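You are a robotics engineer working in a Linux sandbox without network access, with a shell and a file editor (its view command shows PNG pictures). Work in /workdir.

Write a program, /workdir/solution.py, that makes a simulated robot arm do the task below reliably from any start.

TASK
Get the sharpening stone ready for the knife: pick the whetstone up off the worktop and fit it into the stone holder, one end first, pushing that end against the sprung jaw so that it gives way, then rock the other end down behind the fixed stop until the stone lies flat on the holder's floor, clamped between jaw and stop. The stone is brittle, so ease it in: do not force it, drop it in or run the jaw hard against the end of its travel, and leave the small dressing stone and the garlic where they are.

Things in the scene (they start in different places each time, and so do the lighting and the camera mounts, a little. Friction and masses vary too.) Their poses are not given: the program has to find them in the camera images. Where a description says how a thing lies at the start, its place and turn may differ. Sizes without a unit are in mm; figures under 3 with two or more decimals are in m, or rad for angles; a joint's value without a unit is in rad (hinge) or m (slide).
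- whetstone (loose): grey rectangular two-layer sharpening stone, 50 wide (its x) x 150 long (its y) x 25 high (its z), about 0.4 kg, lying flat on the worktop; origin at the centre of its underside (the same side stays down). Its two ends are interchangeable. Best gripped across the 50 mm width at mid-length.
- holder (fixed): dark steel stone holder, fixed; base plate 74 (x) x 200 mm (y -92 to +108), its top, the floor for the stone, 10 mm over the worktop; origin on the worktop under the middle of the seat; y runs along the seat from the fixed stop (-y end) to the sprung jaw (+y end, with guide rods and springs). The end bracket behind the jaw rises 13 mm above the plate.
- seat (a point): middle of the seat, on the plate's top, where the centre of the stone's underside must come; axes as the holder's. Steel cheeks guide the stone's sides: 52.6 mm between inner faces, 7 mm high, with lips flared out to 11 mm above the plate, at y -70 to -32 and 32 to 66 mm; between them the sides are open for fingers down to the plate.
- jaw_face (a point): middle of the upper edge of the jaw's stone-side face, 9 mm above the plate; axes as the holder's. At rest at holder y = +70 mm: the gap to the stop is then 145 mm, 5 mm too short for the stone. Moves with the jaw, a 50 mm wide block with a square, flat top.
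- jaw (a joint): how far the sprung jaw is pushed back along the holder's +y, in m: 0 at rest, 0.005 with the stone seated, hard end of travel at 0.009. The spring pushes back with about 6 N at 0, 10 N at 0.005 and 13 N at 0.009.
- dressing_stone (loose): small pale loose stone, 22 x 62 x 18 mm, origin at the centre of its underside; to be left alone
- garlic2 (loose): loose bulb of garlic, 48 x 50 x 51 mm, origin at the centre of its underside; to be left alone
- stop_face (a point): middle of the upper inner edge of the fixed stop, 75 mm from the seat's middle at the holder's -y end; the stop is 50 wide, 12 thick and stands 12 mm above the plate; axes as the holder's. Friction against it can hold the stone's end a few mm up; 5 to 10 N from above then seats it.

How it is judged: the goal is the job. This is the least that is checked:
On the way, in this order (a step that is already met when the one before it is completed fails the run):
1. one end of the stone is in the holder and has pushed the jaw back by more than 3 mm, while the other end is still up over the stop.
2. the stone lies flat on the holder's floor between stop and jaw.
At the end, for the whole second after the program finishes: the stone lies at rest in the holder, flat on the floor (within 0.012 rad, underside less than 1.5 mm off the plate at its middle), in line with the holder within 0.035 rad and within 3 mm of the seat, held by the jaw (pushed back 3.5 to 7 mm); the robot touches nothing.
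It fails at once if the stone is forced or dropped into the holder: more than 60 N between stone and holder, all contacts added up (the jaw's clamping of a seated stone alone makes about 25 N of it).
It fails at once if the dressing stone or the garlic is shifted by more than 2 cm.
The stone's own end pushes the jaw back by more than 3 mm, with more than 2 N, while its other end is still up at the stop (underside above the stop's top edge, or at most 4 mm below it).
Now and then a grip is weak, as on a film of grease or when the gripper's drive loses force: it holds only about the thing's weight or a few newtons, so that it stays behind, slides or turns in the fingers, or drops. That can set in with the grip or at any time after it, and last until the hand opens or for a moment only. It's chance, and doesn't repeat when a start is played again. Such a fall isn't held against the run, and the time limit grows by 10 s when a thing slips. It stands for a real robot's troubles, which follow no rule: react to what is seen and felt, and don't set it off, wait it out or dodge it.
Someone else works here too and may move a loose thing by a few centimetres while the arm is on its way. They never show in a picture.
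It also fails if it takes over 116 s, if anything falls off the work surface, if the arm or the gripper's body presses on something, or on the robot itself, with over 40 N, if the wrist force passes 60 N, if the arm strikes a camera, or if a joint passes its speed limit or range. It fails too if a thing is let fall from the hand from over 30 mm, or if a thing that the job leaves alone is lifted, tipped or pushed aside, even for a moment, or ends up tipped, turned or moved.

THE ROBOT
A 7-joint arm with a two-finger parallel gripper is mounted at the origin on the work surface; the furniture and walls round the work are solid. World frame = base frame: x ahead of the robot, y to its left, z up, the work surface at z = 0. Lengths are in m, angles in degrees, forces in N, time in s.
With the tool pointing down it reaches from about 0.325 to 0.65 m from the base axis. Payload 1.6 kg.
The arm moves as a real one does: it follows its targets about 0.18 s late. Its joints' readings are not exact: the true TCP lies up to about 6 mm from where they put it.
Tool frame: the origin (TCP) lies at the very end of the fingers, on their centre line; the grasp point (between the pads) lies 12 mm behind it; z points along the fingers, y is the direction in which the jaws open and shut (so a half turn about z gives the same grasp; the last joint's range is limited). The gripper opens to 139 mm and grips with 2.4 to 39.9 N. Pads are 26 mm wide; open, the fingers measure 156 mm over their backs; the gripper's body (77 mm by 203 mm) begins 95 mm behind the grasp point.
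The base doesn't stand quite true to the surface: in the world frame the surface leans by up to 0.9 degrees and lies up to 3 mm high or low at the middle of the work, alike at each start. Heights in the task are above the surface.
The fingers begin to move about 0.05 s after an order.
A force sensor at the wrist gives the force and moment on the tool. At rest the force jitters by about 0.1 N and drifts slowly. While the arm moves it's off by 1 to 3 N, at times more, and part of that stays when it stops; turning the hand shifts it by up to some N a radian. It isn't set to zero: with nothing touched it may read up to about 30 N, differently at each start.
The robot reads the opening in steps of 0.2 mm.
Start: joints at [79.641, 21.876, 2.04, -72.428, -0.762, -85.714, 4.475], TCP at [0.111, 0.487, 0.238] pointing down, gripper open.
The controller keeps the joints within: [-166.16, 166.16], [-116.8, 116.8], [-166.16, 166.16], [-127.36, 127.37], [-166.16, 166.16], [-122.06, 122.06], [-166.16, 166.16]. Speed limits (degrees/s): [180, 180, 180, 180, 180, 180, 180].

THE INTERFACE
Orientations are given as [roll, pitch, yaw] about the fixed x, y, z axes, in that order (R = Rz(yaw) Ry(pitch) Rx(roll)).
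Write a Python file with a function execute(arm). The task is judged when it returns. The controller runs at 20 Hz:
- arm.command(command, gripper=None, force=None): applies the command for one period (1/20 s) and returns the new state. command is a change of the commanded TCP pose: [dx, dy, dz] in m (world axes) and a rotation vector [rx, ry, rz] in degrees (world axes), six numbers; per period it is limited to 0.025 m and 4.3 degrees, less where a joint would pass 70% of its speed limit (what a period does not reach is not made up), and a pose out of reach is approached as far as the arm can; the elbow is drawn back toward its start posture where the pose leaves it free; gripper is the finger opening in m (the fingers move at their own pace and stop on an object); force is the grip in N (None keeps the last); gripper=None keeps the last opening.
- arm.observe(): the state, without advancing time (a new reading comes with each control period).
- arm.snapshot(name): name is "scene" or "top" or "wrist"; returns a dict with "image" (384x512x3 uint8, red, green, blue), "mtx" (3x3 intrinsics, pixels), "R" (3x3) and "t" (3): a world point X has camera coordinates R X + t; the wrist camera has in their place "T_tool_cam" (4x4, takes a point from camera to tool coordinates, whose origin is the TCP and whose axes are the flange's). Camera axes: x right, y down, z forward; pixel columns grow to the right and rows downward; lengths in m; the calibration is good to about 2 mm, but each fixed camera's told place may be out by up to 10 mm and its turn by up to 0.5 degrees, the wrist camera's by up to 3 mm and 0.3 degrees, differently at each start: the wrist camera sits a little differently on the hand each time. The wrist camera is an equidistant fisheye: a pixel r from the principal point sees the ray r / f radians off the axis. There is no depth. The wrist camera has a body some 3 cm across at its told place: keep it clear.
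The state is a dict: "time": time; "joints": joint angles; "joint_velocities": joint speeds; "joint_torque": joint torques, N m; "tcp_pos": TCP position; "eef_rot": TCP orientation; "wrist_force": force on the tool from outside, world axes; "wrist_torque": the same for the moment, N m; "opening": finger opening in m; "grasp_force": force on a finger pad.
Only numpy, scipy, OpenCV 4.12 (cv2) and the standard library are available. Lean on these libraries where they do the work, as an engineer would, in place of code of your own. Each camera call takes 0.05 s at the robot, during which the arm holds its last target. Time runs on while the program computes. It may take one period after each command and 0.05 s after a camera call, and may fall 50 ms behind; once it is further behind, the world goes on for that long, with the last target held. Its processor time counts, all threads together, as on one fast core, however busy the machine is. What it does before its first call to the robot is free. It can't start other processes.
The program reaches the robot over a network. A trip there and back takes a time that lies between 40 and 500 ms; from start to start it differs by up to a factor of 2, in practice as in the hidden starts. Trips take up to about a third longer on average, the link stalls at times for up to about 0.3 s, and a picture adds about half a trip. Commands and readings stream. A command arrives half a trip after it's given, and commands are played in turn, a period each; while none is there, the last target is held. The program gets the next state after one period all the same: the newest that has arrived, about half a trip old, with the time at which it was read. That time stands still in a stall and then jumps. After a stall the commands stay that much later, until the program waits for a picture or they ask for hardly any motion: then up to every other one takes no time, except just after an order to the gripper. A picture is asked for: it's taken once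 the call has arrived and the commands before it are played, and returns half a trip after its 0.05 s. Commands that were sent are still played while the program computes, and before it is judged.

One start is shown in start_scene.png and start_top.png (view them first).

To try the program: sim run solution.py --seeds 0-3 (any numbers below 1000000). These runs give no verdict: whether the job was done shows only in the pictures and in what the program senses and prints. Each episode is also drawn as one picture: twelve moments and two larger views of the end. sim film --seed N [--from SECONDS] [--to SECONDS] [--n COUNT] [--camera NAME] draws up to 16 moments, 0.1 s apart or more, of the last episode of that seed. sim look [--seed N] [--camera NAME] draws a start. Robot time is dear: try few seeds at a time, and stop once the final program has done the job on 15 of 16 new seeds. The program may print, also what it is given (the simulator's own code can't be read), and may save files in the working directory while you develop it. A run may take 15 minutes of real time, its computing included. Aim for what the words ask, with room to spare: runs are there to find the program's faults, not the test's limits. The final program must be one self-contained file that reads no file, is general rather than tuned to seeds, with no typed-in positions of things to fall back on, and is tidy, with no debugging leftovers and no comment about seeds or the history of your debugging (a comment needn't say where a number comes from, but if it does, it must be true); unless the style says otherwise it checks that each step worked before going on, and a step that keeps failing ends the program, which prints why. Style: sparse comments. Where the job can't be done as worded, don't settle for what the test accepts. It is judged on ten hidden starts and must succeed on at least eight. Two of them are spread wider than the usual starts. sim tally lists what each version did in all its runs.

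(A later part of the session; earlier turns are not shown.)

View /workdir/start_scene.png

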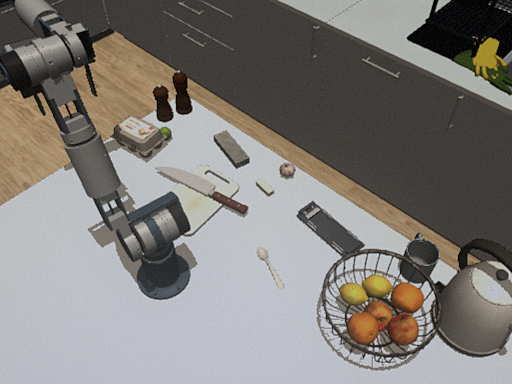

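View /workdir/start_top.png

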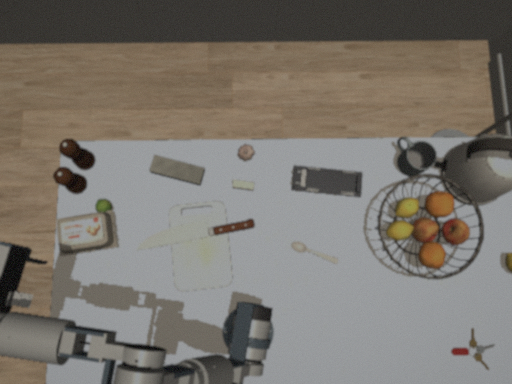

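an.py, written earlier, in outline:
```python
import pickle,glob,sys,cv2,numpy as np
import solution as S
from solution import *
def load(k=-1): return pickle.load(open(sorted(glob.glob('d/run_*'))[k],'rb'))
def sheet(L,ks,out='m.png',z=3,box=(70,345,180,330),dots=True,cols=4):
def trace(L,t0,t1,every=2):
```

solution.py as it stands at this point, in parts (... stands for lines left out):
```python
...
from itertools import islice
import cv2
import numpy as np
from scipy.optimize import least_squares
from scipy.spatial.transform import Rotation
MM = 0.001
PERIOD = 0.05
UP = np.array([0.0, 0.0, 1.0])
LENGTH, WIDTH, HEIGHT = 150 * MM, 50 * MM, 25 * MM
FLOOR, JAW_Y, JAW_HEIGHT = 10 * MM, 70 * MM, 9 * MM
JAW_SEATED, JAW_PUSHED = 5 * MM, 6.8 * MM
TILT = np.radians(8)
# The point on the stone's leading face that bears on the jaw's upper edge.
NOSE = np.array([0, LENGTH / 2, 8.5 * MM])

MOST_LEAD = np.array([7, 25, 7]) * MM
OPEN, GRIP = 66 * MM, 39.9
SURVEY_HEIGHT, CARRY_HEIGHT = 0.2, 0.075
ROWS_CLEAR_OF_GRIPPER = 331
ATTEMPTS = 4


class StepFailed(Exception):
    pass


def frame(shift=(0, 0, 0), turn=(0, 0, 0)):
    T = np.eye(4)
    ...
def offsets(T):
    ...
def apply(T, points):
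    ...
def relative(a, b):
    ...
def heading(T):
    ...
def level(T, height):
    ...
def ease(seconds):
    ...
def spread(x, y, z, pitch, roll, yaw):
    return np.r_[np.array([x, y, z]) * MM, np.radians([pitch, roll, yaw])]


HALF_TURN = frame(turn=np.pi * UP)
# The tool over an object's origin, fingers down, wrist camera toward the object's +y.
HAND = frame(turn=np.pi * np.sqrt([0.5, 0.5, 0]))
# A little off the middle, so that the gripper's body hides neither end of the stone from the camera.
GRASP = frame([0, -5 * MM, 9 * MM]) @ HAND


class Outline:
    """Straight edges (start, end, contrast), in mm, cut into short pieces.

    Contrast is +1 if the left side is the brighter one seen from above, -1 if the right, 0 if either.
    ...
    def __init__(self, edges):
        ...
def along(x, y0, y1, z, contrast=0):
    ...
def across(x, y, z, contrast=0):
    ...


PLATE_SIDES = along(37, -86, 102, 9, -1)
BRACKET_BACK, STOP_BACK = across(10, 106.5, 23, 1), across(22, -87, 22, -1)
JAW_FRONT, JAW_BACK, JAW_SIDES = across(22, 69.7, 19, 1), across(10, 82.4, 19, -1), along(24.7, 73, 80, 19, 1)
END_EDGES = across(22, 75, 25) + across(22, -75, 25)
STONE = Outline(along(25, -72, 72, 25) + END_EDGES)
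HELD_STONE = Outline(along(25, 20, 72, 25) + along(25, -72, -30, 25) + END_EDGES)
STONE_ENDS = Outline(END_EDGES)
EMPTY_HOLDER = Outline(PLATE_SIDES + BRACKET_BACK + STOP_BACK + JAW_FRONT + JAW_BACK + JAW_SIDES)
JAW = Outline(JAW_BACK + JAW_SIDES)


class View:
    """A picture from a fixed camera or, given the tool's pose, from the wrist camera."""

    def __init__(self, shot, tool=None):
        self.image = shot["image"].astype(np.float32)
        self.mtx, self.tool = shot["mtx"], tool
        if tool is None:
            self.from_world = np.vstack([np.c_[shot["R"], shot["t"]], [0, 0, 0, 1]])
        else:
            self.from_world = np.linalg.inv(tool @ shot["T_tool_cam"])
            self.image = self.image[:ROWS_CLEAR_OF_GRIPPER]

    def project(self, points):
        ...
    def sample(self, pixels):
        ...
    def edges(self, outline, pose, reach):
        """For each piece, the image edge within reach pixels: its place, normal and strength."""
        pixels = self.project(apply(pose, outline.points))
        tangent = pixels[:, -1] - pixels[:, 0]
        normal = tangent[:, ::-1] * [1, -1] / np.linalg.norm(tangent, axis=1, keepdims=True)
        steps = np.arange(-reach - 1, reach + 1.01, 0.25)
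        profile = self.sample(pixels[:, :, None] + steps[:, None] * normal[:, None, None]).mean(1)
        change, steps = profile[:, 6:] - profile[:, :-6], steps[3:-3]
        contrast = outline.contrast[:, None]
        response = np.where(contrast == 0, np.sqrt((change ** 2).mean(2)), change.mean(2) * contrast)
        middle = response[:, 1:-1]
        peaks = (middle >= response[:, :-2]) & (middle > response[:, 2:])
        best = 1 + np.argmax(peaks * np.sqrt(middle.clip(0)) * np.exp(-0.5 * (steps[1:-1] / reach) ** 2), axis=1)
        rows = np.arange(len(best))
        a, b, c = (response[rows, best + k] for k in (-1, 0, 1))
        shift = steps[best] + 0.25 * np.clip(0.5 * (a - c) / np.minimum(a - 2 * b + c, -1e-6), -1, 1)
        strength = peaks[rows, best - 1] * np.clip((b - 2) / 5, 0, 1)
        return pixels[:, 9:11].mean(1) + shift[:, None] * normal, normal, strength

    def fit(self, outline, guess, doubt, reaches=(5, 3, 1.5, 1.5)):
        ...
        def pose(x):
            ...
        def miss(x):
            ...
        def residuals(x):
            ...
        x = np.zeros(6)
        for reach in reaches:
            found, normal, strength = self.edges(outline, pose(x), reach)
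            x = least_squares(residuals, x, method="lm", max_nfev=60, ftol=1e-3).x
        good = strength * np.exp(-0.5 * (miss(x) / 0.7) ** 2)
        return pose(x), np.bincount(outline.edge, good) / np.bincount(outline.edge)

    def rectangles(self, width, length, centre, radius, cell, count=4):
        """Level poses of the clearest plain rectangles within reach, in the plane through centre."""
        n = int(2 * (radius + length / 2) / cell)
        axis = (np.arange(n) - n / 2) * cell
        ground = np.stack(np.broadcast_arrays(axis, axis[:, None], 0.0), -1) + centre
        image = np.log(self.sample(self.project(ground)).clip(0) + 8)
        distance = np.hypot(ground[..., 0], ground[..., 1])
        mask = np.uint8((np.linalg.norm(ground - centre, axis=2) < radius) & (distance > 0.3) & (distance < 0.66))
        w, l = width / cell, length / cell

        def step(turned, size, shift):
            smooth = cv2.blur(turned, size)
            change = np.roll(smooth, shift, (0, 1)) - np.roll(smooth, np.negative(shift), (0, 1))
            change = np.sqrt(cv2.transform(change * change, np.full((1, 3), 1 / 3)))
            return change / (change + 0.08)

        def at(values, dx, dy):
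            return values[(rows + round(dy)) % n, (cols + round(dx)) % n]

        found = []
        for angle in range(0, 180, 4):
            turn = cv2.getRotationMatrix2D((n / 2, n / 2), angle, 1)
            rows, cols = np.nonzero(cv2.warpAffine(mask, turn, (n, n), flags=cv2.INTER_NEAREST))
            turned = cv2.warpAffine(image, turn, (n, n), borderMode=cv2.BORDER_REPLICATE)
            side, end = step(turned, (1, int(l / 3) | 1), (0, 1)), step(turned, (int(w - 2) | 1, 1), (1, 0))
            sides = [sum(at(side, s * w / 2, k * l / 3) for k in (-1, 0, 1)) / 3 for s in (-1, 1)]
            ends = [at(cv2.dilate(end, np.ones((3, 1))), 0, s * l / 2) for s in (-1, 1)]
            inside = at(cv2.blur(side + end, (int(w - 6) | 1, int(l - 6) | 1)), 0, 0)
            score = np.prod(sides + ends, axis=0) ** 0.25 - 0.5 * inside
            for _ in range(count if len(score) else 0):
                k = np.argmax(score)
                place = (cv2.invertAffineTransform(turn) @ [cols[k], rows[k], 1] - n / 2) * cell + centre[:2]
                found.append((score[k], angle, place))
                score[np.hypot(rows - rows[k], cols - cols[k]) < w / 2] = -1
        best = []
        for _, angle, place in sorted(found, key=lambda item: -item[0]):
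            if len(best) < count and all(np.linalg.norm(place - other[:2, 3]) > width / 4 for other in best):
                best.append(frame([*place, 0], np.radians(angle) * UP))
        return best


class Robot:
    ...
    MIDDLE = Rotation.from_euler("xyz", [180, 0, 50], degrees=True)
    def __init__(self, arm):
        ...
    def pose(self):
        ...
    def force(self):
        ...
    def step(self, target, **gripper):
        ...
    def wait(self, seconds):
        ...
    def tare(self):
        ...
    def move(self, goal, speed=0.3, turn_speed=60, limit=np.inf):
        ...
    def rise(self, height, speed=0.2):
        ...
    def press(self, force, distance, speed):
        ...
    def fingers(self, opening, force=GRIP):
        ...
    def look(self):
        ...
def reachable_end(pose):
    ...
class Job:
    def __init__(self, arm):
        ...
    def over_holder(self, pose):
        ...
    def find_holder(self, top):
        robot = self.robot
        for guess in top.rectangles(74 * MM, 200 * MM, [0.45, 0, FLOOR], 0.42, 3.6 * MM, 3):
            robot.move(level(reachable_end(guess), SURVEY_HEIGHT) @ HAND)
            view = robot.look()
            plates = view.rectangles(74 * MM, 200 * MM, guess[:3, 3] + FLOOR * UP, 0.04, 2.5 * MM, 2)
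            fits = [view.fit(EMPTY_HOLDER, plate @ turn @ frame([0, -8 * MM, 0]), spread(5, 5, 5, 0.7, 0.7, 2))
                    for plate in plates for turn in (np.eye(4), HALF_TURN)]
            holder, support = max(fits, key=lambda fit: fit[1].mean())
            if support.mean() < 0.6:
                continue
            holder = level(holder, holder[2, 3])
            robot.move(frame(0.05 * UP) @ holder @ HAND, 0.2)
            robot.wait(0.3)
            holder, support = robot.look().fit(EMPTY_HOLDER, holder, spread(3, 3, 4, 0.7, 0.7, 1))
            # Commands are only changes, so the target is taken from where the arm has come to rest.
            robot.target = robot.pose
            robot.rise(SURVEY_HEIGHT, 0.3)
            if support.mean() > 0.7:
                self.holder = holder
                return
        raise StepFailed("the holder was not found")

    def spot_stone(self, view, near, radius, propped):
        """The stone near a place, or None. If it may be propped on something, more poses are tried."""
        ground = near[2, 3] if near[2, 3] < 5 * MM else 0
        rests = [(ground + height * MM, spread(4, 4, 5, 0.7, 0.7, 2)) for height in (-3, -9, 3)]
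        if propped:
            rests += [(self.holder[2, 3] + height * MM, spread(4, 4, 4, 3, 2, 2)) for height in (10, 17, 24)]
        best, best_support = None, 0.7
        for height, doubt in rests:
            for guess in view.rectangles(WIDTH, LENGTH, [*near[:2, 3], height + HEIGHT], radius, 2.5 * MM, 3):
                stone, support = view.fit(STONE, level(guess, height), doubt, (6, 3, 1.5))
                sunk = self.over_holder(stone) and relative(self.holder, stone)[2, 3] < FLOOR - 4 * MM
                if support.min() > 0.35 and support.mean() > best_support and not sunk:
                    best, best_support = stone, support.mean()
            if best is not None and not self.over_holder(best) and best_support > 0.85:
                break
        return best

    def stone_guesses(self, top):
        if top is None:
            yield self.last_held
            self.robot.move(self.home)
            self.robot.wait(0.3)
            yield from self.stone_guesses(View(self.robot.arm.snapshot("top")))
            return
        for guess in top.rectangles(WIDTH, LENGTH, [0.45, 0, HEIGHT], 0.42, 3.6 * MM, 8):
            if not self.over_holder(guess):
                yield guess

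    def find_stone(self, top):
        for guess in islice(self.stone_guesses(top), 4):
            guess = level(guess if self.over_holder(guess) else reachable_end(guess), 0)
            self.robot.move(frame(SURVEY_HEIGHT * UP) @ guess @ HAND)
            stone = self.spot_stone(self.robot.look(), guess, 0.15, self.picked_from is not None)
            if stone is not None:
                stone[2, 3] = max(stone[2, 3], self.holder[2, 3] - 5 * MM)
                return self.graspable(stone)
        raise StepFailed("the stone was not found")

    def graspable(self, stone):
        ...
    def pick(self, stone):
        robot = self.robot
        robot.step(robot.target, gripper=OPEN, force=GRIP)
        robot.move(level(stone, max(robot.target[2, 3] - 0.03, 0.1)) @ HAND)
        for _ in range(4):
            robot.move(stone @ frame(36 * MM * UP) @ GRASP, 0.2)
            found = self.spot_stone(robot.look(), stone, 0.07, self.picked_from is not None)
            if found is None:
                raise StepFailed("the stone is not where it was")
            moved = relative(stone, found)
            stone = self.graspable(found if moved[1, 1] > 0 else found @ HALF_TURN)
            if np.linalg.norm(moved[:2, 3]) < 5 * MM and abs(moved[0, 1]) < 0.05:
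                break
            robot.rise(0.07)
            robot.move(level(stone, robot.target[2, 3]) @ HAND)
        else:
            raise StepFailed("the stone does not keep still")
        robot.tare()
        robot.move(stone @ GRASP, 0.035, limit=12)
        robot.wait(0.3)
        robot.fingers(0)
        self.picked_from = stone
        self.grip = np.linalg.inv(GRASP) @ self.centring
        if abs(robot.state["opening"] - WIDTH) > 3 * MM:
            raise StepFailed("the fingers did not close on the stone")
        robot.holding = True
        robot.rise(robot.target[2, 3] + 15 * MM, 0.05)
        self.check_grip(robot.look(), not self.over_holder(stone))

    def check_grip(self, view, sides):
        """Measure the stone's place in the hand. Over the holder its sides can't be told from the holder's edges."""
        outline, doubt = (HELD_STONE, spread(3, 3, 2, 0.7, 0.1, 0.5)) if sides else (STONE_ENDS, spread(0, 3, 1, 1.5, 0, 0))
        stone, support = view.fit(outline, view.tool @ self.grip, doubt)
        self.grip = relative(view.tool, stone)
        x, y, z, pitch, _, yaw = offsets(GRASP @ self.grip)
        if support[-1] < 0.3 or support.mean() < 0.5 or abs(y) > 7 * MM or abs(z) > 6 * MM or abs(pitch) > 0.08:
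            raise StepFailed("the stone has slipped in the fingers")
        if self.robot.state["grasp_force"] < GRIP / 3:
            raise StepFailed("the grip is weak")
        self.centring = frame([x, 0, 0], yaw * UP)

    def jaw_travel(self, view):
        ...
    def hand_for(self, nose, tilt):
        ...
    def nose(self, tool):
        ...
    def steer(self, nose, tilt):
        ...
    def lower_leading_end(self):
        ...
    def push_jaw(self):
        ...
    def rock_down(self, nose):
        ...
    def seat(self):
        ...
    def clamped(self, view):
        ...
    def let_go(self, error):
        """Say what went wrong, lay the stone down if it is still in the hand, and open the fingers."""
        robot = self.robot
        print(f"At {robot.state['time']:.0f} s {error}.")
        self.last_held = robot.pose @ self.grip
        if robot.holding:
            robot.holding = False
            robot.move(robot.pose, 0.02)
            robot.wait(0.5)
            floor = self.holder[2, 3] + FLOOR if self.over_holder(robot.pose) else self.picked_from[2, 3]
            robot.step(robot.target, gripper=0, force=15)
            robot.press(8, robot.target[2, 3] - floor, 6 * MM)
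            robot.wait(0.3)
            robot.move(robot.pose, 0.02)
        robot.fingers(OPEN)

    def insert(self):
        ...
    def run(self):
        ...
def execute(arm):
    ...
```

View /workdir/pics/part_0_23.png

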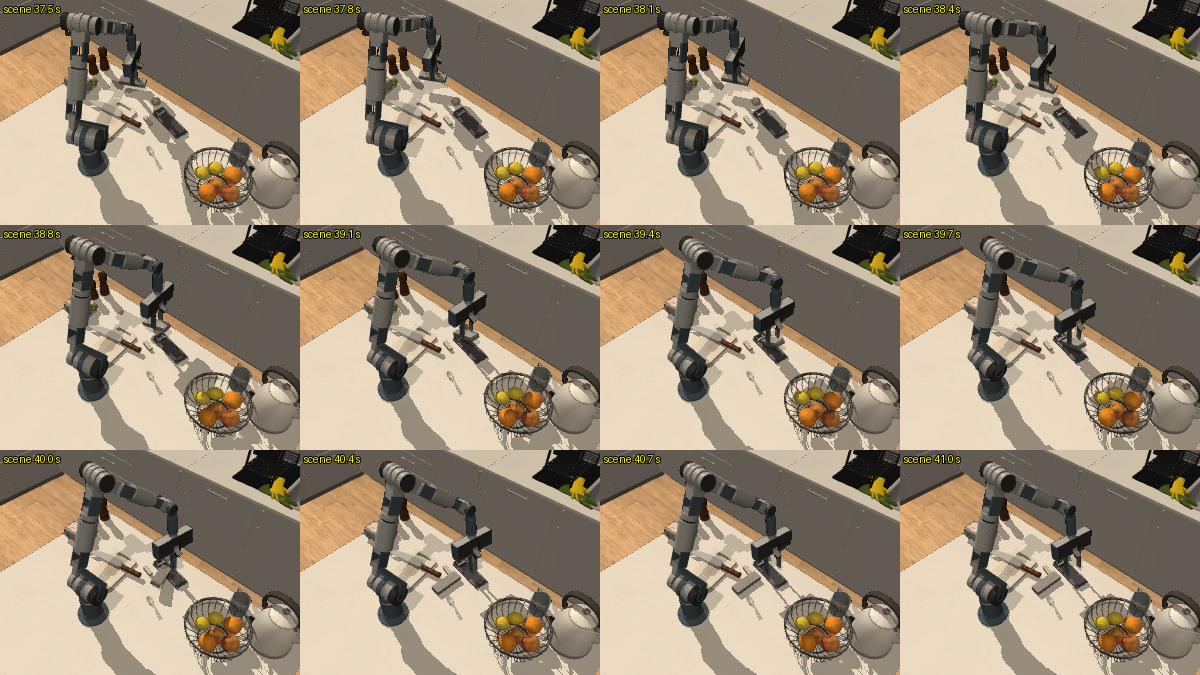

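```bash
cd /workdir; sed -i 's/(distance > 0.3)/(distance > 0.26)/' solution.py; cat > ds.py <<'E'
from an import *
from multiprocessing import Pool
cv2.setNumThreads(1)
def views():
    out=[]
    for f in sorted(glob.glob('d/run_*')):
        L=pickle.load(open(f,'rb')); H=L['views'][-1][3]
        ks=sorted({k for k,n,T,s in L['fits'] if n in('STONE','EMPTY_HOLDER')})
        out+=[(f[-9:-4],k,L['views'][k][0],L['views'][k][1],H) for k in ks]
    w=out[0][2]; tool=frame([.111,.487,.238],Rotation.from_euler('xyz',[180,0,77.3],degrees=True).as_rotvec())
    for i,l in enumerate(open('looks.txt')):
        out.append(('look',i,dict(w,image=cv2.imread(l.split()[-1])[...,::-1].copy()),tool,frame([9,9,0])))
    return out
def job(a):
    name,k,shot,tool,H=a; v=View(shot,tool); res=[]
    c=tool[:3,3] if name!='look' else np.array([.3,.42,0])
    for h,d in [(-3,0),(-9,0),(3,0)]+[(H[2,3]*1e3+z,1) for z in (10,17,24)]:
        for r,g in enumerate(v.rectangles(WIDTH,LENGTH,[*c[:2],h*MM+HEIGHT],.15 if tool[2,3]>.15 else .07,2.5*MM,4)):
            T,s=v.fit(STONE,level(g,h*MM),spread(4,4,4,3,2,2) if d else spread(4,4,5,.7,.7,2),(6,3,1.5))
            if s.mean()>.62: res.append((h,d,r,T,s))
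    return res
if __name__=='__main__':
    V=views(); R=Pool(4).map(job,V); pickle.dump((V,R),open('ds.pkl','wb')); print(len(V),sum(map(len,R)))
E
OMP_NUM_THREADS=1 python3 ds.py; cat > ds2.py <<'E'
from an import *
V,R=pickle.load(open('ds.pkl','rb'))
def feats(v,T):
    px=v.project(apply(T,STONE.points)); t=px[:,-1]-px[:,0]; n=t[:,::-1]*[1,-1]/np.linalg.norm(t,axis=1,keepdims=True)
    n*=np.sign(((px[:,10]-v.project(apply(T,[[0,0,HEIGHT]])))*n).sum(1))[:,None]
    p=v.sample(px[:,:,None]+np.array([-3,-.75,.75,3])[:,None]*n[:,None,None])
    m=p.mean(1); near=np.linalg.norm(m[:,2]-m[:,1],axis=1); far=np.linalg.norm(m[:,3]-m[:,0],axis=1)
    d=(p[:,:,2]-p[:,:,1]).mean(2); steady=np.abs(d.mean(1))/np.sqrt((d**2).mean(1))
    g=np.stack(np.broadcast_arrays(np.linspace(-21,21,11),np.linspace(-70,70,36)[:,None],25),-1)*MM
    I=np.log(cv2.blur(v.sample(v.project(apply(T,g))),(3,3)).clip(0)+8); ch=I-I.mean(2,keepdims=True)
    return np.array([np.median(np.minimum(near/far,1.5)),steady.mean(),(m[:,3].mean(1)>m[:,0].mean(1)).mean(),np.abs(ch).max(),np.exp(np.median(I))-8])
for (name,k,shot,tool,H),res in zip(V,R):
    v=View(shot,tool); seen=[]
    for h,d,r,T,s in sorted(res,key=lambda x:-x[4].mean()):
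        if s.mean()<.7 or any(np.linalg.norm((T-U)[:3,3])<.004 for U in seen): continue
        seen.append(T); rel=relative(H,T)[:3,3]*1e3; inh=abs(rel[0])<60 and abs(rel[1])<150
        if len(seen)<4: print(name,k,'z%.2f'%tool[2,3],'H' if inh else 'T',d,r,(rel if inh else T[:3,3]*1e3).round(),'%.2f %.2f'%(s.mean(),s.min()),feats(v,T))
E
python3 ds2.py
```

```text
70 381
72185 1 z0.20 H 1 2 [-0. -6. 15.] 0.79 0.53 [ 0.95  0.72  0.79  0.13 45.62]
72185 2 z0.05 H 1 0 [ 5.  9. 31.] 0.80 0.39 [ 1.01  0.76  0.75  0.11 38.97]
72185 2 z0.05 H 1 0 [-1. -6.  6.] 0.76 0.43 [ 0.92  0.68  0.88  0.1  29.41]
72185 3 z0.20 T 0 0 [418. 267.  -9.] 0.96 0.90 [ 0.89  0.92  1.    0.05 68.63]
72185 3 z0.20 T 1 0 [414. 268.   6.] 0.91 0.67 [ 0.89  0.93  1.    0.07 68.53]
72185 4 z0.03 T 1 0 [416. 269.  -8.] 0.98 0.96 [ 1.    0.95  1.    0.06 61.37]
77626 1 z0.20 H 0 0 [ 1. -4. 18.] 0.75 0.40 [ 0.71  0.61  0.96  0.06 55.48]
77626 2 z0.05 H 1 0 [ 4. 26. 37.] 0.85 0.52 [ 1.08  0.77  0.88  0.04 59.44]
77626 2 z0.05 H 0 0 [10.  7. -1.] 0.75 0.27 [ 1.25  0.71  0.42  0.05 59.73]
77626 2 z0.05 H 1 2 [-7. 10. 20.] 0.74 0.11 [ 1.01  0.71  0.79  0.04 53.15]
77626 3 z0.20 T 0 0 [ 421. -290.   14.] 0.85 0.67 [ 0.87  0.92  1.    0.09 82.44]
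77626 3 z0.20 T 0 1 [ 462. -290.   -8.] 0.82 0.69 [ 0.9   0.81  0.54  0.09 93.2 ]
77626 3 z0.20 T 0 0 [ 421. -291.   -1.] 0.81 0.48 [ 0.81  0.87  0.96  0.09 82.73]
77626 4 z0.04 T 1 0 [ 423. -291.   -2.] 0.94 0.81 [ 1.1   0.94  1.    0.09 76.41]
80652 1 z0.20 H 0 0 [ 1. -4. 16.] 0.79 0.61 [ 0.51  0.71  1.    0.07 51.77]
80652 1 z0.20 H 1 0 [ 1. -1. 26.] 0.76 0.31 [ 0.53  0.67  1.    0.06 52.24]
80652 1 z0.20 H 0 0 [ 2. -4. -8.] 0.76 0.53 [ 0.86  0.72  1.    0.07 52.84]
80652 2 z0.04 H 1 0 [-5. 20. 29.] 0.84 0.49 [ 1.18  0.79  0.75  0.06 49.94]
80652 2 z0.04 H 0 1 [ 0. -4. 10.] 0.71 0.46 [ 0.98  0.67  0.83  0.06 39.99]
80652 3 z0.20 T 1 0 [ 437. -263.    1.] 0.96 0.90 [ 1.17  0.97  1.    0.1  98.63]
80652 3 z0.20 T 1 0 [ 439. -262.    5.] 0.73 0.00 [ 0.99  0.86  0.96  0.1  97.66]
80652 4 z0.04 T 0 0 [ 434. -262.   -5.] 0.99 0.98 [ 1.25  0.97  0.92  0.1  75.19]
80766 1 z0.20 T 0 1 [329. 189.   3.] 0.73 0.57 [ 0.64  0.6   0.71  0.06 61.78]
80766 2 z0.04 H 1 1 [-7. 19. 15.] 0.80 0.26 [ 1.08  0.65  0.62  0.09 34.53]
80766 2 z0.04 H 1 0 [-5. 27. 24.] 0.76 0.43 [ 0.87  0.73  0.79  0.06 36.67]
80766 2 z0.04 H 1 2 [-8. 30. 12.] 0.76 0.31 [ 1.09  0.65  0.75  0.07 32.78]
80766 3 z0.20 T 1 0 [ 353. -210.    1.] 0.98 0.95 [ 1.1   0.96  1.    0.09 36.12]
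80766 3 z0.20 T 0 2 [ 334. -319.  -24.] 0.75 0.46 [ 0.79  0.7   0.62  0.04 60.12]
80766 4 z0.05 T 1 0 [ 353. -210.   -2.] 0.98 0.94 [ 1.09  0.93  1.    0.08 47.52]
80766 4 z0.05 T 1 2 [ 329. -194.   -2.] 0.70 0.45 [ 0.99  0.7   0.88  0.08 46.61]
80823 1 z0.20 H 1 2 [-1. -4. 18.] 0.78 0.56 [ 0.86  0.73  0.92  0.06 40.26]
80823 1 z0.20 H 1 3 [-2. -1. 25.] 0.74 0.36 [ 0.76  0.67  0.92  0.06 40.04]
80823 2 z0.05 H 1 0 [-5. 27. 24.] 0.75 0.27 [ 0.97  0.72  0.75  0.07 40.43]
80823 2 z0.05 H 1 0 [-0. -5.  5.] 0.74 0.36 [ 1.19  0.72  1.    0.06 37.71]
80823 3 z0.20 T 1 0 [455. 311.  -5.] 0.97 0.93 [ 1.08  0.98  1.    0.07 80.7 ]
80823 3 z0.20 T 1 0 [458. 313.   6.] 0.78 0.43 [ 0.93  0.92  1.    0.07 80.2 ]
80823 4 z0.04 T 0 0 [453. 311. -11.] 0.99 0.99 [ 1.31  0.98  1.    0.08 69.13]
80894 1 z0.20 H 0 1 [ 1. -5. 15.] 0.83 0.63 [ 1.03  0.76  0.92  0.09 41.82]
80894 1 z0.20 H 1 1 [-0. -1. 27.] 0.78 0.43 [ 0.96  0.75  0.83  0.1  41.84]
80894 1 z0.20 T 0 2 [ 589. -193.   10.] 0.74 0.07 [ 1.5   0.82  0.38  0.31 92.56]
80894 2 z0.05 H 1 0 [-1. -2. 13.] 0.79 0.57 [ 1.05  0.74  0.92  0.14 46.75]
80894 2 z0.05 H 0 1 [ 0. -9.  2.] 0.78 0.54 [ 0.99  0.66  0.71  0.13 47.09]
80894 2 z0.05 H 1 1 [-3. 12. 32.] 0.77 0.63 [ 0.77  0.73  0.88  0.12 47.66]
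80894 3 z0.20 T 1 0 [428. 180.   7.] 0.95 0.87 [ 1.2   0.96  1.    0.07 79.45]
80894 3 z0.20 T 0 0 [427. 179.   3.] 0.91 0.81 [ 1.1   0.96  1.    0.07 79.29]
80894 4 z0.05 T 1 0 [442. 169.  -7.] 0.98 0.95 [ 1.42  0.89  0.92  0.07 74.17]
80894 5 z0.20 T 1 0 [442. 168.  -1.] 0.97 0.92 [ 1.15  0.99  1.    0.07 76.1 ]
80894 6 z0.04 T 0 0 [442. 169.  -6.] 0.97 0.93 [ 1.31  0.94  0.96  0.07 75.76]
88729 1 z0.20 H 0 0 [ 1. -4. 15.] 0.85 0.72 [ 1.26  0.79  0.79  0.07 40.14]
88729 1 z0.20 H 1 0 [-1. -0. 24.] 0.78 0.39 [ 1.03  0.65  0.75  0.08 40.31]
88729 1 z0.20 H 0 0 [-14.  -5. -13.] 0.77 0.11 [ 1.44  0.72  0.71  0.06 41.94]
88729 2 z0.05 H 1 0 [-6. 28. 25.] 0.81 0.34 [ 0.8   0.72  0.71  0.06 47.16]
88729 2 z0.05 H 1 0 [ 1. -2. 13.] 0.76 0.43 [ 1.03  0.68  1.    0.07 41.75]
88729 2 z0.05 H 1 2 [ 2. 20. 17.] 0.76 0.56 [ 1.42  0.66  0.67  0.06 45.62]
88729 3 z0.20 T 1 0 [441. 192.  -8.] 0.92 0.73 [ 1.08  0.86  1.    0.09 74.76]
88729 3 z0.20 T 0 0 [442. 193.  -4.] 0.86 0.52 [ 1.15  0.94  1.    0.08 74.65]
88729 3 z0.20 T 1 0 [440. 191.   6.] 0.83 0.65 [ 1.07  0.91  0.96  0.08 75.01]
88729 4 z0.04 T 1 0 [441. 192.  -6.] 0.99 0.98 [ 1.12  0.98  1.    0.09 69.07]
88729 9 z0.20 H 1 0 [ 0. -8. 19.] 0.91 0.74 [ 1.32  0.91  0.33  0.08 79.53]
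88729 9 z0.20 H 1 0 [ 1. -5. 26.] 0.91 0.67 [ 1.26  0.92  0.25  0.08 79.44]
88729 9 z0.20 H 0 1 [0. 9. 9.] 0.70 0.08 [ 1.23  0.87  0.21  0.08 80.43]
88729 10 z0.06 H 1 0 [  0. -11.  14.] 0.95 0.91 [ 1.03  0.91  0.29  0.08 77.31]
88729 10 z0.06 H 1 0 [ 1. -8. 19.] 0.92 0.82 [ 0.96  0.88  0.33  0.08 77.33]
88729 10 z0.06 H 1 0 [ 2. -2. 30.] 0.86 0.58 [ 0.92  0.9   0.54  0.08 75.98]
91239 1 z0.20 H 1 0 [-1. -6. 13.] 0.84 0.65 [ 0.85  0.67  0.79  0.07 42.52]
91239 1 z0.20 H 0 0 [-1.  6. 15.] 0.82 0.65 [ 0.69  0.75  0.54  0.06 42.95]
91239 1 z0.20 H 0 0 [-1.  6.  9.] 0.80 0.64 [ 0.75  0.71  0.54  0.07 43.  ]
91239 2 z0.05 H 0 0 [0. 8. 2.] 0.87 0.75 [ 1.09  0.72  0.46  0.08 47.93]
91239 2 z0.05 H 1 0 [-4. -1. 31.] 0.81 0.56 [ 0.81  0.76  0.92  0.07 48.56]
91239 2 z0.05 H 1 1 [-3. 23. 30.] 0.78 0.63 [ 1.17  0.71  0.58  0.05 49.35]
91239 3 z0.20 T 0 2 [321. 448.  -1.] 0.72 0.62 [ 0.52  0.75  0.88  0.87 92.78]
91239 9 z0.20 T 1 1 [479. 213.  -7.] 0.90 0.77 [ 1.02  0.88  0.46  0.08 85.77]
91239 9 z0.20 T 0 0 [480. 214. -11.] 0.84 0.67 [ 1.18  0.9   0.46  0.08 85.77]
91239 9 z0.20 T 1 0 [477. 216.   5.] 0.75 0.18 [ 0.98  0.88  0.46  0.08 86.08]
91239 10 z0.04 T 0 0 [478. 214.  -8.] 0.93 0.81 [ 1.08  0.89  0.71  0.08 73.94]
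91239 12 z0.20 T 1 0 [293. -68.  15.] 0.96 0.90 [ 1.49  0.88  0.71  0.08 89.34]
91239 12 z0.20 T 0 0 [288. -67.   4.] 0.92 0.87 [ 1.5   0.85  0.79  0.08 89.72]
91239 12 z0.20 T 1 0 [291. -68.  12.] 0.92 0.72 [ 1.5   0.84  0.71  0.08 89.41]
91239 13 z0.06 T 1 0 [281. -66.  -2.] 0.95 0.82 [ 1.19  0.88  0.83  0.08 96.71]
91239 14 z0.20 T 0 0 [283. -67.   2.] 0.96 0.90 [ 1.5   0.88  0.62  0.08 87.27]
91239 14 z0.20 T 1 0 [287. -65.  12.] 0.90 0.74 [ 1.11  0.85  0.83  0.08 87.59]
91239 14 z0.20 T 1 1 [288. -67.  18.] 0.87 0.52 [ 1.5   0.88  0.67  0.08 87.35]
91239 15 z0.06 T 0 0 [282. -67.  -1.] 0.98 0.93 [ 1.4   0.92  0.75  0.08 98.25]
91239 15 z0.06 T 1 0 [289. -66.  12.] 0.82 0.32 [ 1.26  0.82  0.96  0.08 97.77]
91239 15 z0.06 T 0 0 [276. -65.  -5.] 0.79 0.51 [ 1.01  0.85  0.75  0.08 98.83]
look 0 z0.24 T 1 0 [397. 304.   9.] 0.91 0.66 [ 1.22  0.94  0.58  0.08 91.03]
look 0 z0.24 T 1 0 [389. 313.  20.] 0.86 0.63 [ 1.24  0.93  0.58  0.08 90.74]
look 0 z0.24 T 1 0 [397. 308.  14.] 0.82 0.60 [ 1.23  0.94  0.5   0.08 91.69]
look 1 z0.24 T 1 0 [421. 343.  31.] 0.73 0.63 [ 1.22  0.71  0.79  0.09 39.81]
look 2 z0.24 T 1 0 [361. 300.  13.] 0.85 0.68 [ 1.33  0.84  0.46  0.21 74.5 ]
look 2 z0.24 T 1 0 [364. 298.   9.] 0.81 0.66 [ 1.25  0.83  0.46  0.32 74.62]
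look 2 z0.24 T 1 1 [357. 305.  19.] 0.79 0.64 [ 1.35  0.81  0.42  0.2  74.47]
look 3 z0.24 T 1 2 [424. 481.  22.] 0.70 0.64 [ 0.46  0.6   0.88  0.58 25.55]
look 16 z0.24 T 1 0 [335. 323.  26.] 0.73 0.30 [  1.12   0.71   0.21   0.08 128.01]
look 18 z0.24 T 1 2 [377. 294.  27.] 0.71 0.17 [ 1.06  0.76  0.5   0.07 50.49]
look 19 z0.24 T 1 0 [428. 340.  11.] 0.96 0.87 [ 1.24  0.97  0.58  0.03 79.07]
look 19 z0.24 T 1 0 [421. 346.  20.] 0.87 0.66 [ 1.23  0.94  0.58  0.03 78.96]
look 20 z0.24 T 0 2 [437. 479.  -1.] 0.70 0.60 [0.43 0.63 0.88 0.81 7.85]
look 23 z0.24 T 1 0 [196. 410.  10.] 0.78 0.17 [ 0.72  0.69  0.38  0.04 71.58]
look 23 z0.24 T 1 0 [194. 414.  18.] 0.76 0.11 [ 0.72  0.73  0.58  0.04 71.63]
```

```bash
cd /workdir; python3 - <<'E'
s=open('solution.py').read()
def rep(a,b):
    global s
    assert s.count(a)==1,a
    s=s.replace(a,b)
a=s.index("        profile = self.sample(pixels[:, :, None]"); b=s.index("        rows = np.arange(len(best))")
s=s[:a]+'''        profiles = self.sample(pixels[:, :, None] + steps[:, None] * normal[:, None, None])
        changes, steps = profiles[:, :, 6:] - profiles[:, :, :-6], steps[3:-3]
        change, contrast = changes.mean(1), outline.contrast[:, None]
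        response = np.where(contrast == 0, np.sqrt((change ** 2).mean(2)), change.mean(2) * contrast)
        # A real edge is the same all along a piece; a shadow's is ragged.
        steady = np.abs(change.mean(2)) / np.sqrt((changes.mean(3) ** 2).mean(1) + 1e-6)
        middle = response[:, 1:-1]
        peaks = (middle >= response[:, :-2]) & (middle > response[:, 2:])
        merit = peaks * np.sqrt(middle.clip(0)) * steady[:, 1:-1] ** 2 * np.exp(-0.5 * (steps[1:-1] / reach) ** 2)
        best = 1 + np.argmax(merit, axis=1)
'''+s[b:]
rep("strength = peaks[rows, best - 1] * np.clip((b - 2) / 5, 0, 1)","strength = peaks[rows, best - 1] * steady[rows, best] * np.clip((b - 2) / 5, 0, 1)")
rep('''            self.image = self.image[:ROWS_CLEAR_OF_GRIPPER]
''','''            # Cut off the gripper's dark body, which fills the foot of the picture.
            brightness = np.median(self.image[331:360, 235:275], axis=(1, 2))
            self.image = self.image[:331 + np.argmin(np.diff(brightness))]
''')
rep("ROWS_CLEAR_OF_GRIPPER = 331\n","")
rep("[0, -5 * MM, 9 * MM]","[0, -2.5 * MM, 9 * MM]")
rep('''    def rectangles(''','''    def grey(self, stone):
        """Whether the stone's top would be of one tint all over."""
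        grid = np.stack(np.broadcast_arrays(np.linspace(-20, 20, 11), np.linspace(-70, 70, 36)[:, None], 25), -1)
        colours = np.log(cv2.blur(self.sample(self.project(apply(stone, grid * MM))), (3, 3)).clip(0) + 8)
        return np.percentile(np.abs(colours - colours.mean(2, keepdims=True)).max(2), 95) < 0.2

    def rectangles(''')
a=s.index("        best, best_support = None, 0.7"); b=s.index("    def stone_guesses")
s=s[:a]+'''        best, best_merit = None, 0
        for height, doubt in rests:
            for guess in view.rectangles(WIDTH, LENGTH, [*near[:2, 3], height + HEIGHT], radius, 2.5 * MM):
                stone, support = view.fit(STONE, level(guess, height), doubt, (6, 3, 1.5))
                raised = stone[2, 3] - self.holder[2, 3]
                merit = support.mean() - 3 * abs(raised)
                sunk = raised < (FLOOR - 4 * MM if self.over_holder(stone) else -15 * MM)
                if support.mean() > 0.74 and support.min() > 0.4 and merit > best_merit and not sunk and view.grey(stone):
                    best, best_merit = stone, merit
            if best_merit > 0.83 and not self.over_holder(best):
                break
        return best

'''+s[b:]
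rep("robot.move(level(stone, max(robot.target[2, 3] - 0.03, 0.1)) @ HAND)","robot.move(level(stone, SURVEY_HEIGHT) @ HAND)")
rep("islice(self.stone_guesses(top), 4)","islice(self.stone_guesses(top), 5)")
a=s.index("            floor = self.holder[2, 3] + FLOOR if"); b=s.index("            robot.wait(0.3)\n            robot.move(robot.pose, 0.02)")
s=s[:a]+'''            rest = self.holder[2, 3] + FLOOR if self.over_holder(self.last_held) else self.picked_from[2, 3] - 5 * MM
            robot.step(robot.target, gripper=0, force=15)
            robot.press(4.5, self.last_held[2, 3] - rest, 7 * MM)
'''+s[b:]
open('solution.py','w').write(s)
E
cat > ds3.py <<'E'
from ds import *
def job(a):
    name,k,shot,tool,H=a; v=View(shot,tool); j=Job.__new__(Job); j.holder=H.copy()
    near=level(tool,0) if name!='look' else frame([.3,.42,0])
    sup=[]; f=v.fit
    def fit(*a):
        r=f(*a); sup.append(r); return r
    v.fit=fit; o=''
    for p in (False,True):
        T=j.spot_stone(v,near,.15 if tool[2,3]>.15 else .07,p)
        if T is None: o+=' | none (%.2f)'%max(s.mean() for _,s in sup)
        else:
            s=[s for U,s in sup if U is T][0]; o+=' | %s %s %.2f %.2f'%('H' if j.over_holder(T) else 'T',(T[:3,3]*1e3).round(),s.mean(),s.min())
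    return '%s %d z%.2f'%(name,k,tool[2,3])+o
if __name__=='__main__':
    print('\n'.join(Pool(4).map(job,views())))
    for f in sorted(glob.glob('d/run_*'))[1:]:
        L=pickle.load(open(f,'rb'))
        for k,n,T,s in L['fits']:
            if n in('HELD_STONE','STONE_ENDS','JAW') or (n=='EMPTY_HOLDER' and s.mean()>.75):
                U,t=View(*L['views'][k][:2]).fit(getattr(S,n),T,spread(1,1,1,.5,.1,.3),(4,1.5)); print(n[:6],'%.2f/%.2f'%(t.mean(),t[-1 if 'STONE' in n else 0]),end='  ')
        print()
E
OMP_NUM_THREADS=1 python3 ds3.py
```

```text
72185 1 z0.20 | none (0.72) | none (0.72)
72185 2 z0.05 | none (0.65) | none (0.72)
72185 3 z0.20 | T [418. 267.  -9.] 0.94 0.83 | T [418. 267.  -9.] 0.94 0.83
72185 4 z0.03 | T [416. 269.  -8.] 0.93 0.87 | T [416. 269.  -8.] 0.93 0.87
72185 12 z0.05 | none (0.59) | none (0.64)
77626 1 z0.20 | none (0.71) | none (0.73)
77626 2 z0.05 | none (0.64) | H [453. 244.  27.] 0.75 0.42
77626 3 z0.20 | T [ 421. -291.   -2.] 0.78 0.52 | T [ 421. -291.   -2.] 0.78 0.52
77626 4 z0.04 | T [ 423. -290.   -2.] 0.90 0.73 | T [ 423. -290.   -2.] 0.90 0.73
80652 1 z0.20 | none (0.74) | none (0.74)
80652 2 z0.04 | none (0.65) | none (0.74)
80652 3 z0.20 | T [ 436. -264.   -2.] 0.91 0.83 | T [ 436. -264.   -2.] 0.91 0.83
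80652 4 z0.04 | T [ 434. -262.   -5.] 0.88 0.67 | T [ 434. -262.   -5.] 0.88 0.67
80766 1 z0.20 | none (0.49) | none (0.49)
80766 2 z0.04 | none (0.69) | none (0.78)
80766 3 z0.20 | T [ 353. -210.    2.] 0.92 0.84 | T [ 353. -210.    2.] 0.92 0.84
80766 4 z0.05 | T [ 352. -209.   -3.] 0.93 0.88 | T [ 352. -209.   -3.] 0.93 0.88
80823 1 z0.20 | none (0.63) | none (0.72)
80823 2 z0.05 | none (0.69) | none (0.78)
80823 3 z0.20 | T [454. 311.  -9.] 0.94 0.88 | T [454. 311.  -9.] 0.94 0.88
80823 4 z0.04 | T [453. 311. -11.] 0.97 0.96 | T [453. 311. -11.] 0.97 0.96
80894 1 z0.20 | H [ 439. -180.   11.] 0.76 0.48 | H [ 439. -180.   11.] 0.76 0.48
80894 2 z0.05 | none (0.71) | none (0.72)
80894 3 z0.20 | T [427. 178.   2.] 0.88 0.73 | T [427. 178.   2.] 0.88 0.73
80894 4 z0.05 | T [442. 169.  -7.] 0.91 0.74 | T [442. 169.  -7.] 0.91 0.74
80894 5 z0.20 | T [442. 168.  -1.] 0.96 0.92 | T [442. 168.  -1.] 0.96 0.92
80894 6 z0.04 | T [442. 169.  -6.] 0.94 0.89 | T [442. 169.  -6.] 0.94 0.89
88729 1 z0.20 | H [ 448. -150.   10.] 0.77 0.58 | H [ 448. -150.   10.] 0.77 0.58
88729 2 z0.05 | none (0.64) | none (0.69)
88729 3 z0.20 | T [442. 193.  -3.] 0.91 0.83 | T [442. 193.  -3.] 0.91 0.83
88729 4 z0.04 | T [442. 192.  -7.] 0.94 0.82 | T [442. 192.  -7.] 0.94 0.82
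88729 9 z0.20 | H [ 449. -154.   14.] 0.83 0.48 | H [ 448. -154.   15.] 0.90 0.72
88729 10 z0.06 | none (0.62) | H [ 449. -157.   10.] 0.94 0.87
91239 1 z0.20 | H [ 415. -108.   14.] 0.77 0.57 | H [ 415. -108.   14.] 0.77 0.57
91239 2 z0.05 | none (0.74) | none (0.75)
91239 3 z0.20 | none (0.55) | none (0.55)
91239 4 z0.06 | none (0.57) | none (0.57)
91239 5 z0.20 | none (0.53) | none (0.55)
91239 7 z0.20 | none (0.50) | none (0.50)
91239 8 z0.20 | none (0.48) | none (0.55)
91239 9 z0.20 | T [480. 214. -10.] 0.80 0.66 | T [480. 213.  -7.] 0.84 0.77
91239 10 z0.04 | T [478. 214.  -8.] 0.84 0.72 | T [478. 214.  -8.] 0.84 0.72
91239 12 z0.20 | T [284. -68.  -2.] 0.87 0.60 | T [284. -68.  -2.] 0.87 0.60
91239 13 z0.06 | T [281. -66.  -2.] 0.90 0.70 | T [281. -66.  -2.] 0.90 0.70
91239 14 z0.20 | T [282. -66.  -0.] 0.84 0.58 | T [282. -66.  -0.] 0.84 0.58
91239 15 z0.06 | T [282. -67.  -1.] 0.92 0.73 | T [282. -67.  -1.] 0.92 0.73
look 0 z0.24 | none (0.51) | T [397. 304.   9.] 0.88 0.62
look 1 z0.24 | none (0.48) | none (0.58)
look 2 z0.24 | none (0.69) | T [361. 300.  13.] 0.79 0.65
look 3 z0.24 | none (0.52) | none (0.52)
look 4 z0.24 | none (0.54) | none (0.54)
look 5 z0.24 | none (0.52) | none (0.52)
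look 6 z0.24 | none (0.47) | none (0.49)
look 7 z0.24 | none (0.45) | none (0.53)
look 8 z0.24 | none (0.47) | none (0.51)
look 9 z0.24 | none (0.38) | none (0.52)
look 10 z0.24 | none (0.49) | none (0.52)
look 11 z0.24 | none (0.49) | none (0.53)
look 12 z0.24 | none (0.50) | none (0.54)
look 13 z0.24 | none (0.40) | none (0.48)
look 14 z0.24 | none (0.45) | none (0.48)
look 15 z0.24 | none (0.46) | none (0.52)
look 16 z0.24 | none (0.53) | none (0.56)
look 17 z0.24 | none (0.45) | none (0.47)
look 18 z0.24 | none (0.47) | none (0.61)
look 19 z0.24 | none (0.51) | T [428. 340.  11.] 0.94 0.80
look 20 z0.24 | none (0.53) | none (0.53)
look 21 z0.24 | none (0.46) | none (0.46)
look 22 z0.24 | none (0.42) | none (0.51)
look 23 z0.24 | none (0.66) | none (0.67)
EMPTY_ 0.96/0.92  EMPTY_ 0.87/0.96  HELD_S 0.81/0.92  STONE_ 0.97/0.97  JAW 0.93/0.98  JAW 0.99/1.00  JAW 0.99/0.99  
EMPTY_ 0.98/0.97  EMPTY_ 0.98/0.96  HELD_S 0.88/0.78  STONE_ 0.97/0.98  JAW 1.00/1.00  JAW 0.99/1.00  JAW 1.00/1.00  
EMPTY_ 0.94/0.94  EMPTY_ 0.94/0.95  HELD_S 0.93/0.92  STONE_ 0.95/0.97  JAW 0.95/0.99  JAW 0.95/0.99  JAW 0.97/1.00  JAW 0.96/1.00  
EMPTY_ 0.96/0.97  EMPTY_ 0.96/0.97  HELD_S 0.96/0.92  STONE_ 0.95/0.92  JAW 0.99/1.00  JAW 0.99/1.00  JAW 0.94/1.00  JAW 0.90/1.00  
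EMPTY_ 0.97/0.98  EMPTY_ 0.98/0.97  HELD_S 0.96/0.99  STONE_ 0.99/0.99  JAW 0.99/1.00  JAW 0.99/1.00  JAW 0.98/1.00  
EMPTY_ 0.94/0.91  EMPTY_ 0.95/0.97  HELD_S 0.97/0.99  STONE_ 0.98/0.98  JAW 0.99/1.00  JAW 0.98/0.99  STONE_ 0.97/0.95  STONE_ 0.97/0.95  JAW 0.99/1.00  JAW 0.99/1.00  JAW 1.00/0.99  
EMPTY_ 0.95/0.99  EMPTY_ 0.92/0.96  HELD_S 0.87/0.63  HELD_S 0.94/0.96  STONE_ 0.67/0.58  JAW 0.96/0.98  JAW 1.00/1.00  JAW 0.99/0.99
```

```bash
cd /workdir; python3 - <<'E'
s=open('solution.py').read()
def rep(a,b):
    global s
    assert s.count(a)==1,a
    s=s.replace(a,b)
a=s.index("    def spot_stone"); b=s.index("    def stone_guesses")
s=s[:a]+'''    def stone_hypotheses(self, view, near, radius):
        """Poses to start a fit from, each with its doubt. Once handled, the stone may be propped on something."""
        def lying(heights, doubt):
            for height in heights:
                for guess in view.rectangles(WIDTH, LENGTH, [*near[:2, 3], height + HEIGHT], radius, 2.5 * MM):
                    yield level(guess, height), doubt

        ground = near[2, 3] if near[2, 3] < 5 * MM else 0
        yield from lying(ground + np.array([-3, -9, 3]) * MM, spread(4, 4, 5, 0.7, 0.7, 2))
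        if self.picked_from is not None:
            for y in np.arange(-7, -30, -6) * MM:
                yield self.holder @ frame([0, y, FLOOR + 6 * MM], [-0.085, 0, 0]), spread(2, 4, 2, 1, 1, 1)
            yield from lying(self.holder[2, 3] + np.array([10, 17, 24]) * MM, spread(4, 4, 4, 3, 2, 2))

    def spot_stone(self, view, near, radius):
        """The stone's pose within radius of near, or None."""
        # The empty seat has much the outline of a stone, so a fit there needs more support.
        _, seat_ends = view.fit(SEAT_ENDS, self.holder, spread(0, 2, 2, 0, 0, 0), (2, 1.5))
        occupied = self.over_holder(near) and seat_ends.min() < 0.5
        best, best_merit = None, 0
        for guess, doubt in self.stone_hypotheses(view, near, radius):
            stone, support = view.fit(STONE, guess, doubt, (6, 3, 1.5))
            lowest, needed = (FLOOR - 4 * MM, 0.55 if occupied else 0.85) if self.over_holder(stone) else (-15 * MM, 0.7)
            raised = stone[2, 3] - self.holder[2, 3]
            merit = support.mean() - 3 * abs(raised)
            if merit > best_merit and raised > lowest and support.mean() > needed and support.min() > 0.35:
                if view.grey(stone):
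                    best, best_merit = stone, merit
            if best_merit > 0.85:
                break
        return best

'''+s[b:]
rep("guess, 0.15, self.picked_from is not None)","guess, 0.15)")
rep("stone, 0.07, self.picked_from is not None)","stone, 0.07)")
rep("JAW = Outline(","SEAT_ENDS = Outline(JAW_FRONT + STOP_BACK)\nJAW = Outline(")
open('solution.py','w').write(s)
d=open('ds3.py').read().replace("T=j.spot_stone(v,near,.15 if tool[2,3]>.15 else .07,p)","j.picked_from=near if p else None; T=j.spot_stone(v,near,.15 if tool[2,3]>.15 else .07)").replace("for _,s in sup)","for _,s in sup if len(s)==4)").split("    for f in sorted(glob")[0]
open('ds3.py','w').write(d)
E
OMP_NUM_THREADS=1 python3 ds3.py | grep -v "none.*none"
```

```text
72185 3 z0.20 | T [418. 267.  -9.] 0.94 0.83 | T [418. 267.  -9.] 0.94 0.83
72185 4 z0.03 | T [416. 269.  -8.] 0.93 0.87 | T [416. 269.  -8.] 0.93 0.87
72185 12 z0.05 | none (0.59) | H [ 479. -259.    6.] 0.71 0.57
77626 3 z0.20 | T [ 421. -291.   -2.] 0.78 0.52 | T [ 421. -291.   -2.] 0.78 0.52
77626 4 z0.04 | T [ 423. -290.   -2.] 0.90 0.73 | T [ 423. -290.   -2.] 0.90 0.73
80652 3 z0.20 | T [ 436. -264.   -2.] 0.91 0.83 | T [ 436. -264.   -2.] 0.91 0.83
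80652 4 z0.04 | T [ 434. -262.   -5.] 0.88 0.67 | T [ 434. -262.   -5.] 0.88 0.67
80766 3 z0.20 | T [ 353. -210.    2.] 0.92 0.84 | T [ 353. -210.    2.] 0.92 0.84
80766 4 z0.05 | T [ 352. -209.   -3.] 0.93 0.88 | T [ 352. -209.   -3.] 0.93 0.88
80823 3 z0.20 | T [454. 311.  -9.] 0.94 0.88 | T [454. 311.  -9.] 0.94 0.88
80823 4 z0.04 | T [453. 311. -11.] 0.97 0.96 | T [453. 311. -11.] 0.97 0.96
80894 3 z0.20 | T [427. 178.   2.] 0.88 0.73 | T [427. 178.   2.] 0.88 0.73
80894 4 z0.05 | T [442. 169.  -7.] 0.91 0.74 | T [442. 169.  -7.] 0.91 0.74
80894 5 z0.20 | T [442. 168.  -1.] 0.96 0.92 | T [442. 168.  -1.] 0.96 0.92
80894 6 z0.04 | T [442. 169.  -6.] 0.94 0.89 | T [442. 169.  -6.] 0.94 0.89
88729 3 z0.20 | T [442. 193.  -3.] 0.91 0.83 | T [442. 193.  -3.] 0.91 0.83
88729 4 z0.04 | T [442. 192.  -7.] 0.94 0.82 | T [442. 192.  -7.] 0.94 0.82
88729 9 z0.20 | H [ 449. -154.   14.] 0.83 0.48 | H [ 448. -157.    9.] 0.93 0.79
88729 10 z0.06 | none (0.62) | H [ 449. -157.   10.] 0.94 0.87
91239 9 z0.20 | T [480. 214. -10.] 0.80 0.66 | T [480. 213.  -7.] 0.84 0.77
91239 10 z0.04 | T [478. 214.  -8.] 0.84 0.72 | T [478. 214.  -8.] 0.84 0.72
91239 12 z0.20 | T [284. -68.  -2.] 0.87 0.60 | T [284. -68.  -2.] 0.87 0.60
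91239 13 z0.06 | T [281. -66.  -2.] 0.90 0.70 | T [281. -66.  -2.] 0.90 0.70
91239 14 z0.20 | T [283. -68.   2.] 0.88 0.64 | T [283. -68.   2.] 0.88 0.64
91239 15 z0.06 | T [282. -67.  -1.] 0.92 0.73 | T [282. -67.  -1.] 0.92 0.73
look 0 z0.24 | none (0.51) | T [397. 304.   9.] 0.88 0.62
look 2 z0.24 | none (0.69) | T [361. 300.  13.] 0.79 0.65
look 19 z0.24 | none (0.51) | T [428. 340.  11.] 0.94 0.80
```

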